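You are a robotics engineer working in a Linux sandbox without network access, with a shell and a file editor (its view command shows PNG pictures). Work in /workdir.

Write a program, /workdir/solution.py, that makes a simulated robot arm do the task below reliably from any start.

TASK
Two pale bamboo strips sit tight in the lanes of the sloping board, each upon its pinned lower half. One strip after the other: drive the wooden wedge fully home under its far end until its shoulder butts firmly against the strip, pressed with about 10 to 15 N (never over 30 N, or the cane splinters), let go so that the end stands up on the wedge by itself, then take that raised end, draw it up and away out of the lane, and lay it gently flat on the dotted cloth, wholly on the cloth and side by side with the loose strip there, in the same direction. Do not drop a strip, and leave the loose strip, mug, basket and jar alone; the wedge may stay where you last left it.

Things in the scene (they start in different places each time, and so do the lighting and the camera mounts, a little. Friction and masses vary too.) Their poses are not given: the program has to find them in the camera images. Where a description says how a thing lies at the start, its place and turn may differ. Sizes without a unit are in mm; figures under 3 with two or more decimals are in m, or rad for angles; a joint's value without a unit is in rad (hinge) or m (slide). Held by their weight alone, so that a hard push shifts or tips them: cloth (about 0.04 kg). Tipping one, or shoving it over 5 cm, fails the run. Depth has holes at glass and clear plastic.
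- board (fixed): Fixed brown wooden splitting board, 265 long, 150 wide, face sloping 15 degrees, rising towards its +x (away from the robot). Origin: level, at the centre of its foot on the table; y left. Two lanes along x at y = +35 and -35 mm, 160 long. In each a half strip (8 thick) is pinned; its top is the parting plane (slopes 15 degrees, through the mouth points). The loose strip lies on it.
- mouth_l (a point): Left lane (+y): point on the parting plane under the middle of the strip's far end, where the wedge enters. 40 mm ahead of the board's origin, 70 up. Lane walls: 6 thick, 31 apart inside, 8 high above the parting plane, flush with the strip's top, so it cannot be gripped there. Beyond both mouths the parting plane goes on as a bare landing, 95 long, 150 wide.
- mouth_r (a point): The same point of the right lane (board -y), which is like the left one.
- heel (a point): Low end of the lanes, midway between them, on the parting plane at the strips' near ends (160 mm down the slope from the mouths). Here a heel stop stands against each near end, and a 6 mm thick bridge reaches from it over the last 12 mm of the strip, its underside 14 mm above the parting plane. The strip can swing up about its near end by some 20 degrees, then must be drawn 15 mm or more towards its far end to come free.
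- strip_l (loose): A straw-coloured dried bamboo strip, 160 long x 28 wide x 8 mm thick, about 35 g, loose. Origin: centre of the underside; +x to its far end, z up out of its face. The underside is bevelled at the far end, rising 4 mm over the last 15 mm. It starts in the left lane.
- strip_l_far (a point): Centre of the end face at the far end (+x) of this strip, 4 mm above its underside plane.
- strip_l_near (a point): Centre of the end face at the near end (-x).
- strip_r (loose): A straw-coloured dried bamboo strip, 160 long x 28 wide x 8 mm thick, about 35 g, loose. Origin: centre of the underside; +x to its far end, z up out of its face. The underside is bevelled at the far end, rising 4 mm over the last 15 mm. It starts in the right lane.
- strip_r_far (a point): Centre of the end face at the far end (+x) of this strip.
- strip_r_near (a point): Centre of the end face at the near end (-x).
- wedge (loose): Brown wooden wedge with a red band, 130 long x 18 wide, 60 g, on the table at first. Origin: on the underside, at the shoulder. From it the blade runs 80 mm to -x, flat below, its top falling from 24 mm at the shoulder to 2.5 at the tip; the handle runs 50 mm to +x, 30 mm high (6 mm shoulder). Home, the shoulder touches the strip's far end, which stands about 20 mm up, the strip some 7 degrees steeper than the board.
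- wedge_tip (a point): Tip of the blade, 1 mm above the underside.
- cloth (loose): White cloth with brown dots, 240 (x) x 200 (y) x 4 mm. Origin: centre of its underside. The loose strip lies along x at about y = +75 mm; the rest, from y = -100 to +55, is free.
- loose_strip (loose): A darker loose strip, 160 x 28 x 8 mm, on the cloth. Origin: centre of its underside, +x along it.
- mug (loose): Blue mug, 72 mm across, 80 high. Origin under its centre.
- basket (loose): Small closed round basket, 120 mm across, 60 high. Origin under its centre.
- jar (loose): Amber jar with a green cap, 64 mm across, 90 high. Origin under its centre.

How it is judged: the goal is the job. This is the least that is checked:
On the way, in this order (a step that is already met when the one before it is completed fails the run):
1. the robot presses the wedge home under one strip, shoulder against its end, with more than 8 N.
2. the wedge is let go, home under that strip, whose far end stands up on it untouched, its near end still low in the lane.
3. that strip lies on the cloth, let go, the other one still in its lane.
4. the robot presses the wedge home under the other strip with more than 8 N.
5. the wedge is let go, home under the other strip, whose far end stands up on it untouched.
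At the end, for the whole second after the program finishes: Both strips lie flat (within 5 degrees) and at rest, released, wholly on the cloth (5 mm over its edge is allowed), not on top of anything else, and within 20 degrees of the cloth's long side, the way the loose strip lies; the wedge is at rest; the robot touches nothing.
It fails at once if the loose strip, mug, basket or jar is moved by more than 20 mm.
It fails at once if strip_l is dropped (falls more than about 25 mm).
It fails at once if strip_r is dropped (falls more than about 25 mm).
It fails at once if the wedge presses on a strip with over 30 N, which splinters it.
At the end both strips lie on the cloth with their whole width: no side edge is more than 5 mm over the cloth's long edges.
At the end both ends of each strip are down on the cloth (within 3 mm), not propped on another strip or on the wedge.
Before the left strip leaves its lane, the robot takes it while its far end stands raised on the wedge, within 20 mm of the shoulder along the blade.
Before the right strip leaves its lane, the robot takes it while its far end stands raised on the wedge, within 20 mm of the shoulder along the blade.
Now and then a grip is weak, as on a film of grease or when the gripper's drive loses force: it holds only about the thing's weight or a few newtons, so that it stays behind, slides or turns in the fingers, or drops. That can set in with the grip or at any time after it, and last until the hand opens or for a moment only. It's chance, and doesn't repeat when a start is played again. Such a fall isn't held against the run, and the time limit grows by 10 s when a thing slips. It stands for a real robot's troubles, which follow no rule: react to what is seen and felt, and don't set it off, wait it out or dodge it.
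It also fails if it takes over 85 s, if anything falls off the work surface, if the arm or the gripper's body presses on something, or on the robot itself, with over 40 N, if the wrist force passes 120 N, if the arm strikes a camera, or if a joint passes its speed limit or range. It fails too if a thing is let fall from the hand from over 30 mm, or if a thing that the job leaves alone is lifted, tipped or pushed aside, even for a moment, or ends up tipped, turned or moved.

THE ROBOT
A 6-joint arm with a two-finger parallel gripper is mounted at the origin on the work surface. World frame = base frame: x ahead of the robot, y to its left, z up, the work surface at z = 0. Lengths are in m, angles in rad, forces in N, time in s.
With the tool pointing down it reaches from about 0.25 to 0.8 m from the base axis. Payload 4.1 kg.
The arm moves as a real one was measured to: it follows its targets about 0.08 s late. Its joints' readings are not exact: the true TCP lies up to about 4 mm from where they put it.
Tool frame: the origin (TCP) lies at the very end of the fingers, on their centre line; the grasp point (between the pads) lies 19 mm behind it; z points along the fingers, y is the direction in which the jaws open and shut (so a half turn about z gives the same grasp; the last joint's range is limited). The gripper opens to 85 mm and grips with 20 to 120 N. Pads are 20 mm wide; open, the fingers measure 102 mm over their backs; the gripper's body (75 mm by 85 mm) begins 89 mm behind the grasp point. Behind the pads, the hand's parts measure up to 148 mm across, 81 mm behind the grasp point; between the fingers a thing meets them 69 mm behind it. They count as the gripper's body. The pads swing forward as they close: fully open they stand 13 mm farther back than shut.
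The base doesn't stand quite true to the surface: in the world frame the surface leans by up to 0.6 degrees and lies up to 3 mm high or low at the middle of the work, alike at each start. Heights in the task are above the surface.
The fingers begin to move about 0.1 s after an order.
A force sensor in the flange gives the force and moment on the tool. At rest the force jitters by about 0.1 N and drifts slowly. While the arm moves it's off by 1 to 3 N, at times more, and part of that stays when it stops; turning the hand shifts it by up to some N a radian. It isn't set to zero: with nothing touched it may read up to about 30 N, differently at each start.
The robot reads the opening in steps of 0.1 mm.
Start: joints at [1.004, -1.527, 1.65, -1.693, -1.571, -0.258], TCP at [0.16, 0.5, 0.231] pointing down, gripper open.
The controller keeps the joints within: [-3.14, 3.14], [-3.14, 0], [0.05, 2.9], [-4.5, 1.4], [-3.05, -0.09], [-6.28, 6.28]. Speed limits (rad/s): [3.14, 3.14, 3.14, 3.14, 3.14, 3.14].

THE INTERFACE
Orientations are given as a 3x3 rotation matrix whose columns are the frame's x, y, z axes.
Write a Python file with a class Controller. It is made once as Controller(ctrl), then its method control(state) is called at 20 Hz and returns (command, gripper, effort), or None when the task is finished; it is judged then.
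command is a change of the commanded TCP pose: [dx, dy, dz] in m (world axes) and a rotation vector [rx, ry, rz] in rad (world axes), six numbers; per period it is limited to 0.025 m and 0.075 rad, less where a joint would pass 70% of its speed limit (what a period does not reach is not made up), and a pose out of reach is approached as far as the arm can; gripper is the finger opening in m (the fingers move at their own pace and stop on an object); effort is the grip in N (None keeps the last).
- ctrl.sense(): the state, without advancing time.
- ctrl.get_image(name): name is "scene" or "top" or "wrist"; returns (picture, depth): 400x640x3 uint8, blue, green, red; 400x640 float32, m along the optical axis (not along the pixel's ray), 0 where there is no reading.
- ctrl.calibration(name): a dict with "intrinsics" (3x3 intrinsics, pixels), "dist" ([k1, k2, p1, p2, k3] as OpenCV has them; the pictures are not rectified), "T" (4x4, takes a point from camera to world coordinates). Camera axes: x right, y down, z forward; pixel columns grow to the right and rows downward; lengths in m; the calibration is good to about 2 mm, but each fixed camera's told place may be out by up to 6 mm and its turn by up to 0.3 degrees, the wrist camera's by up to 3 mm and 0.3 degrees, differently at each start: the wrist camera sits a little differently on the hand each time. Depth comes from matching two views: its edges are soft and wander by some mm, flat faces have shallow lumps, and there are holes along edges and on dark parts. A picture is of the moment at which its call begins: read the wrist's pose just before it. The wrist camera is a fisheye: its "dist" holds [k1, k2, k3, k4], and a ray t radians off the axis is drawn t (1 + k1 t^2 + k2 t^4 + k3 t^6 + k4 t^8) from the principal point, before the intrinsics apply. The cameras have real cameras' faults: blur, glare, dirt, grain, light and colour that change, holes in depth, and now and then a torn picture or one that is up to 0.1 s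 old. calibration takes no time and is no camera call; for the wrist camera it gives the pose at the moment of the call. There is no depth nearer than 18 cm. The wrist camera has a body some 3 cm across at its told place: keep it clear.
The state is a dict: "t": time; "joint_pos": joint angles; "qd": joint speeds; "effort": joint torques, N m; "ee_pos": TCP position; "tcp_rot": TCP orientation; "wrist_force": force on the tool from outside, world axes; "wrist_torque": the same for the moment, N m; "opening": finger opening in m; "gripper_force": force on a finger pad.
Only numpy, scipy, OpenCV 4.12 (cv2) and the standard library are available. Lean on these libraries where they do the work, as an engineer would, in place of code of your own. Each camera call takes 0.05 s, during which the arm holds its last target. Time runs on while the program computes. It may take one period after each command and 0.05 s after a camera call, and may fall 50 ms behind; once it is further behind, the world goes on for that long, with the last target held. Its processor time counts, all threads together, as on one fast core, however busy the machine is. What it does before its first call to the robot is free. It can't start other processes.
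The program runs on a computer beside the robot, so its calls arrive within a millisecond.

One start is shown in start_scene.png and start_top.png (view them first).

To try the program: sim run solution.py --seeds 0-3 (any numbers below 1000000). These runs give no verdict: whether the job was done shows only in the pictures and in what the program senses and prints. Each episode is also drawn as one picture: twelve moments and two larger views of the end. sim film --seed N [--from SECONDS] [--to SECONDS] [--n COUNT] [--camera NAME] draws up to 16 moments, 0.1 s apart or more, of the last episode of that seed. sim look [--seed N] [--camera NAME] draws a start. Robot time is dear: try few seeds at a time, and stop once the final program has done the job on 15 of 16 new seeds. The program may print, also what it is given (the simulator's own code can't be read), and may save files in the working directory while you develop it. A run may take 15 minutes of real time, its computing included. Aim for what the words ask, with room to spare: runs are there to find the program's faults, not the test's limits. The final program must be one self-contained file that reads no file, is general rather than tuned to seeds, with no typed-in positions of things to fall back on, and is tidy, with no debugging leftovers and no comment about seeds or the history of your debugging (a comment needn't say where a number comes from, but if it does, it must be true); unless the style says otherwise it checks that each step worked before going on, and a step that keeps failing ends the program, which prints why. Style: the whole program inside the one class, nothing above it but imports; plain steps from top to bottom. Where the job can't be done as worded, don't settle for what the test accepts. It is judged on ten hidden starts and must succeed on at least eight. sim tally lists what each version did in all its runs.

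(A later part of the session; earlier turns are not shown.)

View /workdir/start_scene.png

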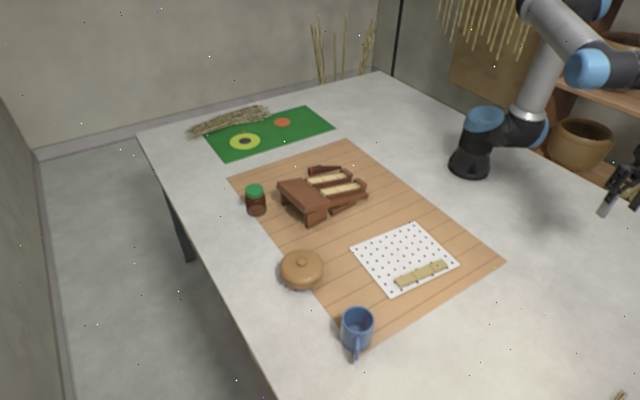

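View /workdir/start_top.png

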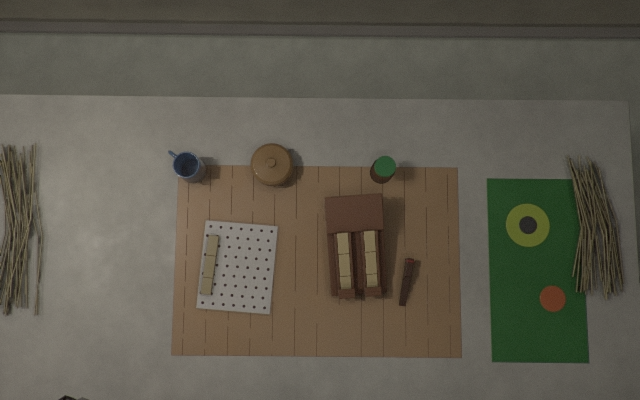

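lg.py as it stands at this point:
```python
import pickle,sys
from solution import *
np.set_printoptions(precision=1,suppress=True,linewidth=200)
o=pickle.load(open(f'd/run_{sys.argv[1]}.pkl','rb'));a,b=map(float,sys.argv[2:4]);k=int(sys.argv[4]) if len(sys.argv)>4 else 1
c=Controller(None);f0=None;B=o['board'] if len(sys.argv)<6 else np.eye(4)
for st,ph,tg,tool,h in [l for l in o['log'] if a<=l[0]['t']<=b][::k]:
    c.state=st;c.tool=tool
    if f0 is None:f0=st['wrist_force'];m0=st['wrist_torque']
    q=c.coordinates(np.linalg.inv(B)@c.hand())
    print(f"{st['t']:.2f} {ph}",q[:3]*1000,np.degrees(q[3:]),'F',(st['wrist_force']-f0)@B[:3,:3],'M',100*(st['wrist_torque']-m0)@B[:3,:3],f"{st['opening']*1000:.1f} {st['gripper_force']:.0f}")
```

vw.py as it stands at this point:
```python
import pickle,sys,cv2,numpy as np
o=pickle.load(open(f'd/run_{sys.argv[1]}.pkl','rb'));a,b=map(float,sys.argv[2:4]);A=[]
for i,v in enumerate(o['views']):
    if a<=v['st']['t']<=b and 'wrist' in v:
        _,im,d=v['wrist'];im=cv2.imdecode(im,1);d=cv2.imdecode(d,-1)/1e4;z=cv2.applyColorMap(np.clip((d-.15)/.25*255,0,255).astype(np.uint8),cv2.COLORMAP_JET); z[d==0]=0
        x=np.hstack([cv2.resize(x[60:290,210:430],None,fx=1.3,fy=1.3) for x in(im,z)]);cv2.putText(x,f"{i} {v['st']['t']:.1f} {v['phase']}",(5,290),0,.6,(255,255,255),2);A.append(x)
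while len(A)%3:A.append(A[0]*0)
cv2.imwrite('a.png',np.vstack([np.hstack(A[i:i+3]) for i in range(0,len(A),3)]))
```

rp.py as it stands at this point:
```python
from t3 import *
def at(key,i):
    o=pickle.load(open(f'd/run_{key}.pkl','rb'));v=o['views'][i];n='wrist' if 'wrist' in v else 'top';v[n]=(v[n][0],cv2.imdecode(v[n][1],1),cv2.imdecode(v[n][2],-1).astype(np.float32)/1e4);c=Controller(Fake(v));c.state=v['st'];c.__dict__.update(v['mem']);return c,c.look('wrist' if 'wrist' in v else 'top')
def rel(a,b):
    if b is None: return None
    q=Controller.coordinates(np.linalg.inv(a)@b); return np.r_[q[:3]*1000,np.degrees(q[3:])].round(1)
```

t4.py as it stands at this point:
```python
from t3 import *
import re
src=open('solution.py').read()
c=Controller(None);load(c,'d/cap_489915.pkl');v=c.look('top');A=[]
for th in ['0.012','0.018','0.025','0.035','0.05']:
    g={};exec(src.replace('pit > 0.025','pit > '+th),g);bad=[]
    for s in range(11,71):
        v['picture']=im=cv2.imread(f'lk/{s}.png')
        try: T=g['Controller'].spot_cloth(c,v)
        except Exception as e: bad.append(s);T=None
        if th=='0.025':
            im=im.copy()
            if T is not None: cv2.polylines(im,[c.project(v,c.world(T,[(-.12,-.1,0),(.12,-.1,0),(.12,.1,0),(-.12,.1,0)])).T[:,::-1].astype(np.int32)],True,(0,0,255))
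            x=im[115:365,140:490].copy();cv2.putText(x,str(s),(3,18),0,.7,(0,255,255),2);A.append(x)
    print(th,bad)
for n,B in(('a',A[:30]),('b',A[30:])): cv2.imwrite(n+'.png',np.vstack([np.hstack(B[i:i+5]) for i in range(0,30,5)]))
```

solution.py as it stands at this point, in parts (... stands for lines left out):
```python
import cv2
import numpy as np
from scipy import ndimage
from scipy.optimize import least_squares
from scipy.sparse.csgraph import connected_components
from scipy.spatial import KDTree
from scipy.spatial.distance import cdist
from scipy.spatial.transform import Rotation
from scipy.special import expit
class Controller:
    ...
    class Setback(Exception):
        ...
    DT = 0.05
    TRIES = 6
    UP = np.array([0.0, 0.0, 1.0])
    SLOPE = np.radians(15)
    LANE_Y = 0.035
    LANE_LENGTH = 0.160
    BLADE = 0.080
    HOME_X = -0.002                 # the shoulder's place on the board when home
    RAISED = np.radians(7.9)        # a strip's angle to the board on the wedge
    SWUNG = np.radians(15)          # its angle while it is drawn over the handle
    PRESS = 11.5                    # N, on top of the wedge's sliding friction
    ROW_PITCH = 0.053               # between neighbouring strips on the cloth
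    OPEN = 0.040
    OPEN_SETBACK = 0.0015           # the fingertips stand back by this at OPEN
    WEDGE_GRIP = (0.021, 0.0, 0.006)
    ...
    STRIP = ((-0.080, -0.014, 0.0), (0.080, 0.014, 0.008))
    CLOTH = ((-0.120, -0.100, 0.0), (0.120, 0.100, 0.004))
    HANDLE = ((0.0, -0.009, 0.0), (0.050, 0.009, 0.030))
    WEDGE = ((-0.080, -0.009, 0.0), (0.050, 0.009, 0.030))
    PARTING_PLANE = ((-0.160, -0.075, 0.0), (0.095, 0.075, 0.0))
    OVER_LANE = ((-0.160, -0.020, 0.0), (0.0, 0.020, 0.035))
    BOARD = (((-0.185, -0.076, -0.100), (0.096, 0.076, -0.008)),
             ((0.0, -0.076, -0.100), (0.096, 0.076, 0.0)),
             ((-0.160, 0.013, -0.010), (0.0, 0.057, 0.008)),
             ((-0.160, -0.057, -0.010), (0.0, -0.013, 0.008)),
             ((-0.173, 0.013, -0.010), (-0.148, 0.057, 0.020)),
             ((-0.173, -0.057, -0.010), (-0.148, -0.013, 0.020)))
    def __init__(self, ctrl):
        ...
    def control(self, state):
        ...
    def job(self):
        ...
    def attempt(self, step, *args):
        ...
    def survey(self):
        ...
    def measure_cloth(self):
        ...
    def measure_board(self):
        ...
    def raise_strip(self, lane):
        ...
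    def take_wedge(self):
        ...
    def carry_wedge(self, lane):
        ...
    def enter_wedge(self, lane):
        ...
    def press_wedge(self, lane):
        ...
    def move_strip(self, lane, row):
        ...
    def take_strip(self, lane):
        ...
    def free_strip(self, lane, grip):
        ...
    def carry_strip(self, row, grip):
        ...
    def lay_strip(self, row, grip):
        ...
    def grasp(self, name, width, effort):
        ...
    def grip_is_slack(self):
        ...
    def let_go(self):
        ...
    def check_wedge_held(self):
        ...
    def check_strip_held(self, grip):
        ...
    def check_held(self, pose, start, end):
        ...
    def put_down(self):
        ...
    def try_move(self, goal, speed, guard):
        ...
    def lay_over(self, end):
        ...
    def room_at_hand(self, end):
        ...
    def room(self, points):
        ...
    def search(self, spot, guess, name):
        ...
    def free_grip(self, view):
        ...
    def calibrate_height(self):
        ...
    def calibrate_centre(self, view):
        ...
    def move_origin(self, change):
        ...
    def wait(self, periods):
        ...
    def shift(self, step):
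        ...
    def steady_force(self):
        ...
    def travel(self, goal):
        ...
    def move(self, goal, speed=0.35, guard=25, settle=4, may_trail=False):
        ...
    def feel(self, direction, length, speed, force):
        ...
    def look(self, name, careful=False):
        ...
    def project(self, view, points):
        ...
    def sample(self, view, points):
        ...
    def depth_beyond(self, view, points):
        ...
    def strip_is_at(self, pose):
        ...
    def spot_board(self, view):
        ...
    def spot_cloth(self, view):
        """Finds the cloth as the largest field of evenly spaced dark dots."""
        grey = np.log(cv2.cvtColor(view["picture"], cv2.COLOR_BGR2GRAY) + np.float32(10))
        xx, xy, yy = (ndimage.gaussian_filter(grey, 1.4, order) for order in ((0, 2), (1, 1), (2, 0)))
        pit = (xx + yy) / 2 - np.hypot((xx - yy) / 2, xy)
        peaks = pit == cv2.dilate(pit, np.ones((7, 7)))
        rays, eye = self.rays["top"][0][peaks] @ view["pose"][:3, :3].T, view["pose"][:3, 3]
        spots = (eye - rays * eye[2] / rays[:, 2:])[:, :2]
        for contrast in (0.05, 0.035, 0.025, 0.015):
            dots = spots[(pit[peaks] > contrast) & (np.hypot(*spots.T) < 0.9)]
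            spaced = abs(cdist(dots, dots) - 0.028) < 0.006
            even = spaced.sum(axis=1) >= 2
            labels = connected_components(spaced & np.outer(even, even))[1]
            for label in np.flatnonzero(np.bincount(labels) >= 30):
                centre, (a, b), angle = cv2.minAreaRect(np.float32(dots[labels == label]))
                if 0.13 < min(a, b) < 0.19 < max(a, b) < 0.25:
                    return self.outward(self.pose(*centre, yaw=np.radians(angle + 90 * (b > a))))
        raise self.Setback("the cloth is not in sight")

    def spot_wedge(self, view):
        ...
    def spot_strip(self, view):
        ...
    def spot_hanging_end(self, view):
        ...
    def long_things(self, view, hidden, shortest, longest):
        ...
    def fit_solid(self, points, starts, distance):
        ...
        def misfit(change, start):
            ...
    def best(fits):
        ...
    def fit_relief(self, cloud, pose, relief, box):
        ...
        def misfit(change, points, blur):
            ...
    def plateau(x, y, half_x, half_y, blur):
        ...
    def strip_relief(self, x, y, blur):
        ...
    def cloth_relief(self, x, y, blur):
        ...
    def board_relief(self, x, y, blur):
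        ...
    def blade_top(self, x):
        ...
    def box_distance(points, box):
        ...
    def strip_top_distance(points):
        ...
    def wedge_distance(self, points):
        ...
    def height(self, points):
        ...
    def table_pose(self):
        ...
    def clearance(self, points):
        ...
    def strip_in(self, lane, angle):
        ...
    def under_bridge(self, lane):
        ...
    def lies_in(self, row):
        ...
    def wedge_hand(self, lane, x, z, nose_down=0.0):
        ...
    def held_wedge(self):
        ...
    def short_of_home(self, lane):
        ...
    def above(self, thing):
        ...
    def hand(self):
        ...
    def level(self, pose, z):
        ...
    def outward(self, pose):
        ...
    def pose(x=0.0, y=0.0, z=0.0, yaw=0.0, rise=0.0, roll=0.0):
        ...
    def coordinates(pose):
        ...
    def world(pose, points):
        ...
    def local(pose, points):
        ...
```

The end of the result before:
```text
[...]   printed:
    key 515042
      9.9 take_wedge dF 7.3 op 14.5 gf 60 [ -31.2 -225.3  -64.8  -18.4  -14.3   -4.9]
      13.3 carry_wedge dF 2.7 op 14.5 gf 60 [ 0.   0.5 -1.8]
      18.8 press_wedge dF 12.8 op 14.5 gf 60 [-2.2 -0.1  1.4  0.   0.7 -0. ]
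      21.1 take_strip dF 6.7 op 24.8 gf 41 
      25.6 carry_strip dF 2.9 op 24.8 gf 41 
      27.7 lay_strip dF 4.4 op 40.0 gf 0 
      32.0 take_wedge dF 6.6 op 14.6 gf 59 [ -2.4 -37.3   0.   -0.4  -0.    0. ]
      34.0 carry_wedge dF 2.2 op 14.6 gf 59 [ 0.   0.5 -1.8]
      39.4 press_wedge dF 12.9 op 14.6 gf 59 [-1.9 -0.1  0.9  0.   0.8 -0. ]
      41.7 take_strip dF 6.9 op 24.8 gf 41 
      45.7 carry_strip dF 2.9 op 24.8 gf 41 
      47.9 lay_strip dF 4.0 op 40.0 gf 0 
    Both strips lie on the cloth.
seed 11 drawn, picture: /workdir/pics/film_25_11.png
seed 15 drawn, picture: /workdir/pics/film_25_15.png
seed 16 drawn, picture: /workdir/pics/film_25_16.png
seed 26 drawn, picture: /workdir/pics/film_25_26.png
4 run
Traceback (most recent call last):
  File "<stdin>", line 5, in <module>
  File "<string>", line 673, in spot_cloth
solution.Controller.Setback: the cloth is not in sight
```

```bash
cd /workdir; python3 lg.py 489372 42.8 45.8 2;python3 lg.py 489372 48.6 51 2; python3 vw.py 489372 44 66; python3 -c "
from rp import *
o=pickle.load(open('d/run_489372.pkl','rb'))
for i,w in enumerate(o['views']):
  if 44<w['st']['t']<66:
    c,v=at(489372,i);s=c.spot_strip(v);print(i,round(c.state['t'],1),rel(c.wedged_lane,None if s is None else s@c.pose(-.08)))
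c=Controller(None);load(c,'d/cap_489915.pkl');v=c.look('top')
for th in (.05,.035,.025):
  g={};exec(open('solution.py').read().replace('(0.05, 0.035, 0.025, 0.015)',f'({th},)').replace('                if 0.13 <','                S.append(sorted((a,b)))\n                if 0.13 <'),g);g['S']=[];bad=[]
  for s in range(11,71):
    v['picture']=cv2.imread(f'lk/{s}.png')
    try:g['Controller'].spot_cloth(c,v)
    except c.Setback:bad.append(s)
  print(th,bad,np.percentile(g['S'],(0,50,90,100),axis=0).T)
"
```

View /workdir/a.png

```text
42.81 free_strip [-15.3  34.9  20.4] [-0.  0. -0.] F [0. 0. 0.] M [0. 0. 0.] 24.8 41
42.91 free_strip [-15.4  35.   22.2] [0.  0.8 0. ] F [ 0.9 -0.6 -0.3] M [ 2.2 -0.  -0.4] 24.8 41
43.01 free_strip [-15.8  35.   27.4] [-0.   2.9  0. ] F [0.3 0.1 0.4] M [ 1.3 12.6 -0.9] 24.8 41
43.11 free_strip [-16.5  35.   33.8] [-0.   5.3  0. ] F [ 0.4 -0.   1. ] M [ 1.4 23.8  0.5] 24.8 41
43.21 free_strip [-17.   35.   37.6] [-0.   6.8  0. ] F [-0.5 -0.   0.7] M [ 2.1 33.3  3.1] 24.8 41
43.31 free_strip [-15.4  35.1  38.3] [-0.   7.1  0. ] F [-0.4  0.3  0.1] M [ 4.1 32.3  3.1] 24.8 41
43.41 free_strip [-10.3  35.   38.2] [-0.   7.1  0. ] F [-1.1 -0.4  0.7] M [ 4.2 29.4  1.8] 24.8 41
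43.51 free_strip [-3.2 35.  38.3] [-0.   7.1  0. ] F [-0.1  0.2 -0. ] M [ 3.3 25.2  2.3] 26.2 26
43.61 free_strip [ 3.1 35.  38.4] [ 0.   7.1 -0. ] F [1.  0.1 0.7] M [ 3.3 14.3 -0.6] 27.6 5
43.71 put_down [ 4.7 35.  38.3] [0.  7.1 0. ] F [ 0.2 -0.1  0.5] M [ 1.9 27.   1.6] 27.5 6
43.81 put_down [ 4.7 35.  38.3] [0.  7.1 0. ] F [0.2 0.1 0.6] M [ 1.7 20.6  1.6] 27.5 6
43.91 put_down [ 3.7 35.  38.3] [-0.   7.1  0. ] F [0.4 0.1 0.7] M [ 2.7 21.1  0.2] 27.5 6
44.01 put_down [ 1.6 35.  38.2] [0.  7.1 0. ] F [ 0.8 -0.1  0.7] M [ 2.6 19.3 -1. ] 27.5 6
44.11 put_down [-1.4 35.  38.3] [0.  7.1 0. ] F [0.2 0.4 0.2] M [ 2.1 20.1  0.9] 27.5 6
44.21 put_down [-5.  35.  38.3] [0.  7.1 0. ] F [ 0.8 -0.2  0.2] M [ 1.3 18.4  0.2] 27.5 6
44.31 put_down [-8.7 35.  38.3] [0.  7.1 0. ] F [ 0.9 -0.3  0.8] M [ 1.9 19.7 -1.4] 27.5 6
44.41 put_down [-12.1  35.   38.3] [-0.   7.1  0. ] F [ 0.2 -0.2  0.6] M [ 2.2 21.8 -0.1] 27.5 6
44.51 put_down [-14.8  35.   38.3] [-0.   7.1  0. ] F [0.3 0.3 0.8] M [ 2.8 20.6 -0.5] 27.5 6
44.61 put_down [-16.3  35.   38.3] [-0.   7.1  0. ] F [0.3 0.1 1.1] M [ 2.4 22.4  0.3] 27.5 6
44.71 put_down [-16.8  35.   38.3] [-0.   7.1  0. ] F [0.5 0.1 0.8] M [ 2.3 22.   0.5] 27.5 6
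44.81 put_down [-16.9  35.   37.7] [-0.   6.9  0. ] F [0.7 0.4 0.9] M [ 4.1 21.8  0.6] 27.5 6
44.91 put_down [-16.7  35.   35.9] [-0.   6.1  0. ] F [-0.5  0.7  1.1] M [ 2.3 19.9  0. ] 27.5 6
45.01 put_down [-16.5  35.   33. ] [-0.  5.  0.] F [0.3 0.2 1.5] M [ 3.3 16.1  0.2] 27.5 6
45.11 put_down [-16.1  35.   29.4] [-0.   3.6  0. ] F [-0.4 -0.2 -0. ] M [ 3.4 10.9  0.4] 27.5 6
45.21 put_down [-15.8  35.   25.8] [-0.   2.2  0. ] F [0.2 0.3 0.4] M [2.4 7.6 0.4] 27.5 6
45.31 put_down [-15.5  35.   22.8] [-0.  1.  0.] F [ 0.3 -0.3  0.5] M [ 3.   1.  -0.8] 27.5 6
45.41 put_down [-15.4  35.   21. ] [0.  0.2 0. ] F [-0.4  0.   0.8] M [ 3.6 15.7 -0.2] 27.5 6
45.51 free_strip [-15.4  35.   20.4] [0. 0. 0.] F [-0.2 -0.2  1.4] M [ 3.1 16.9 -1.5] 27.5 6
45.61 free_strip [-15.3  35.   20.3] [0. 0. 0.] F [ 0.3 -0.2  1.3] M [ 4.2  1.5 -1.6] 33.5 0
45.71 free_strip [-15.4  35.   20.5] [-0. -0.  0.] F [0.  0.  0.5] M [3.3 1.4 1.8] 40.0 0
48.61 take_strip [-101.    33.7   21.3] [-0.8  8.1 -0.1] F [0. 0. 0.] M [0. 0. 0.] 40.0 0
48.71 take_strip [-100.3   33.7   16.1] [-0.8  8.1 -0.1] F [-0.3  0.3  0.5] M [-0.   2.3  1.6] 40.0 0
48.81 take_strip [-99.8  33.7  12.1] [-0.8  8.  -0.1] F [-0.5 -0.1 -0.4] M [ 1.2  0.7 -0.4] 40.0 0
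48.91 take_strip [-99.7  33.7  10.7] [-0.8  8.  -0.1] F [-0.3  0.4 -0.1] M [1.3 0.  1. ] 40.0 0
49.01 take_strip [-99.6  33.7  10.6] [-0.8  8.1 -0.1] F [-0.1  0.4 -0.1] M [ 2.1 -0.6 -1. ] 34.1 0
49.11 take_strip [-99.4  35.   11. ] [-0.7  8.1  0. ] F [-7.2 11.9 15.9] M [350.1 153.1  56.4] 24.8 40
49.21 take_strip [-99.4  35.   11. ] [-0.7  8.1  0. ] F [-5.4 11.2 12.2] M [331.  110.8  53.1] 24.8 40
49.31 free_strip [-99.5  35.   11.3] [-0.7  8.1  0. ] F [ 2.3  8.8 -2.1] M [268.1 -66.1  31.2] 24.7 40
49.41 free_strip [-99.5  34.9  11.8] [-0.8  8.1  0. ] F [ 2.1  7.4 -5. ] M [240.6 -53.9  22.5] 24.7 40
49.51 free_strip [-99.   34.6  15.7] [-0.8  8.  -0. ] F [-2.5  4.9 -2.9] M [120.7  62.5  -1.3] 24.6 40
49.61 free_strip [-97.4  34.2  22.3] [-0.8  7.9 -0.1] F [-2.   2.1 -3.9] M [51.6 64.8 -2.6] 24.6 40
49.71 free_strip [-98.3  34.5  19. ] [-0.8  7.9 -0. ] F [-0.   2.  -1.3] M [38.9 -1.7 -0.5] 24.6 40
49.81 put_down [-98.7  34.6  18. ] [-0.8  7.9 -0. ] F [0.1 2.1 0.2] M [46.9 -1.   1. ] 24.6 40
49.91 put_down [-98.7  34.5  16.9] [-0.8  8.  -0. ] F [0.4 3.5 0.9] M [ 92.2 -12.9   2.5] 24.6 40
50.01 put_down [-98.9  34.5  14.3] [-0.8  8.1 -0. ] F [2.5 6.4 5.4] M [181.1 -75.4  14.1] 24.6 41
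50.11 put_down [-98.7  34.5  12.6] [-0.7  8.2 -0. ] F [3.4 8.3 9.1] M [ 244.3 -116.6   23.4] 24.6 41
50.21 put_down [-98.6  35.   13. ] [-0.7  8.2 -0. ] F [-0.3  4.1  2.3] M [122.   12.2  11. ] 24.6 41
50.36 put_down [-98.6  35.   13.5] [-0.7  8.2 -0. ] F [-0.7  3.   1.1] M [86.5 31.3  6.8] 24.6 41
50.46 put_down [-98.5  35.   13.5] [-0.7  8.2 -0. ] F [-1.2  2.9  2.3] M [90.4 42.4  9.1] 24.6 41
50.56 put_down [-98.3  35.   12.3] [-0.7  8.2 -0. ] F [-2.4  5.   8.3] M [127.7  64.1  16.7] 24.6 41
50.66 put_down [-98.2  35.1  11.9] [-0.7  8.2 -0. ] F [-2.3  5.1  9. ] M [137.8  54.   15.6] 24.6 41
50.76 free_strip [-98.1  35.1  11.3] [-0.7  8.3 -0. ] F [-4.9  6.2 19. ] M [180.8  89.4  16.9] 24.6 42
50.86 free_strip [-98.1  35.1  11.5] [-0.7  8.3 -0. ] F [0.6 5.2 4.4] M [145.1 -11.7  15.9] 24.6 41
50.96 free_strip [-98.4  34.7  11.5] [-0.7  8.2 -0. ] F [-0.2  0.5 -0.2] M [-0.2  2.8 -1.1] 38.0 0
30 46.7 [-182.6   -0.8   -2.6   -0.1    7.9    0.1]
31 46.7 [-182.5   -1.2   -2.8   -0.2    8.     0. ]
32 46.7 [-182.5   -0.7   -2.7   -0.3    8.    -0. ]
33 47.5 [-178.7   -0.8   -2.1   -0.5    8.1   -0.1]
34 47.5 [-179.9   -0.3   -2.1   -0.8    8.    -0.1]
35 47.5 [-175.1   -0.2   -1.2   -0.8    8.    -0.1]
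36 47.5 [-176.9   -0.5   -1.8   -0.7    8.1   -0.1]
37 47.5 [-176.7   -1.1   -1.8   -0.4    8.    -0. ]
38 47.5 [-175.2   -0.7   -1.2   -0.5    7.9   -0.1]
39 50.3 None
40 52.1 [-178.1    0.1   -1.4   -0.9    7.8   -0.2]
41 52.1 [-176.3    1.2   -1.4   -1.7    7.9   -0.4]
42 52.1 [-177.9    2.1   -1.4   -2.1    7.8   -0.5]
43 52.8 [-179.1    1.1   -1.9   -1.6    7.9   -0.4]
44 52.8 [-179.8    1.5   -2.    -1.9    7.8   -0.4]
45 52.8 [-179.3   -0.8   -2.1   -0.6    7.9   -0.1]
46 52.8 [-179.5    2.    -2.    -2.1    7.8   -0.5]
47 52.8 [-181.3    0.9   -2.2   -1.6    7.9   -0.4]
48 52.8 [-179.5    1.1   -2.2   -1.5    8.    -0.3]
49 55.6 None
50 57.2 [-178.3    1.9   -1.4   -2.     7.8   -0.5]
51 57.2 [-183.1    0.2   -2.3   -1.2    7.8   -0.3]
52 57.2 [-179.8    1.9   -1.8   -2.1    7.9   -0.5]
53 58.0 [-181.4    0.2   -2.1   -1.2    7.8   -0.3]
54 58.0 [-178.     0.9   -1.8   -1.8    7.9   -0.4]
55 58.0 [-177.9    1.6   -2.2   -2.1    8.1   -0.5]
56 58.0 [-166.8    0.6   -0.2   -1.8    7.9   -0.4]
57 58.0 [-181.5    0.9   -2.2   -1.6    7.8   -0.4]
58 58.0 [-161.4    1.5    0.6   -2.3    7.8   -0.5]
59 60.5 None
60 60.5 None
61 61.5 None
62 63.3 [-157.4    2.5    0.6   -3.8    9.7   -1. ]
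63 63.3 [-159.7    2.     0.3   -3.5    9.6   -0.9]
64 63.3 [-158.2    2.8    0.6   -4.1    9.6   -1.1]
65 64.1 [-158.9    1.6    0.1   -3.4    9.6   -0.9]
66 64.1 [-158.7    1.6    0.1   -3.5    9.7   -0.9]
67 64.1 [-159.     0.4    0.1   -2.6    9.7   -0.6]
0.05 [] [[0.1694 0.1752 0.1777 0.1801]
 [0.2066 0.2115 0.2143 0.2166]]
0.035 [] [[0.1694 0.1754 0.1777 0.1801]
 [0.2066 0.2115 0.2144 0.2341]]
0.025 [14, 15, 36, 43, 46, 51, 54, 61, 63, 65, 66] [[0.1694 0.1757 0.179  0.203 ]
 [0.2071 0.2316 0.2532 0.2747]]
```

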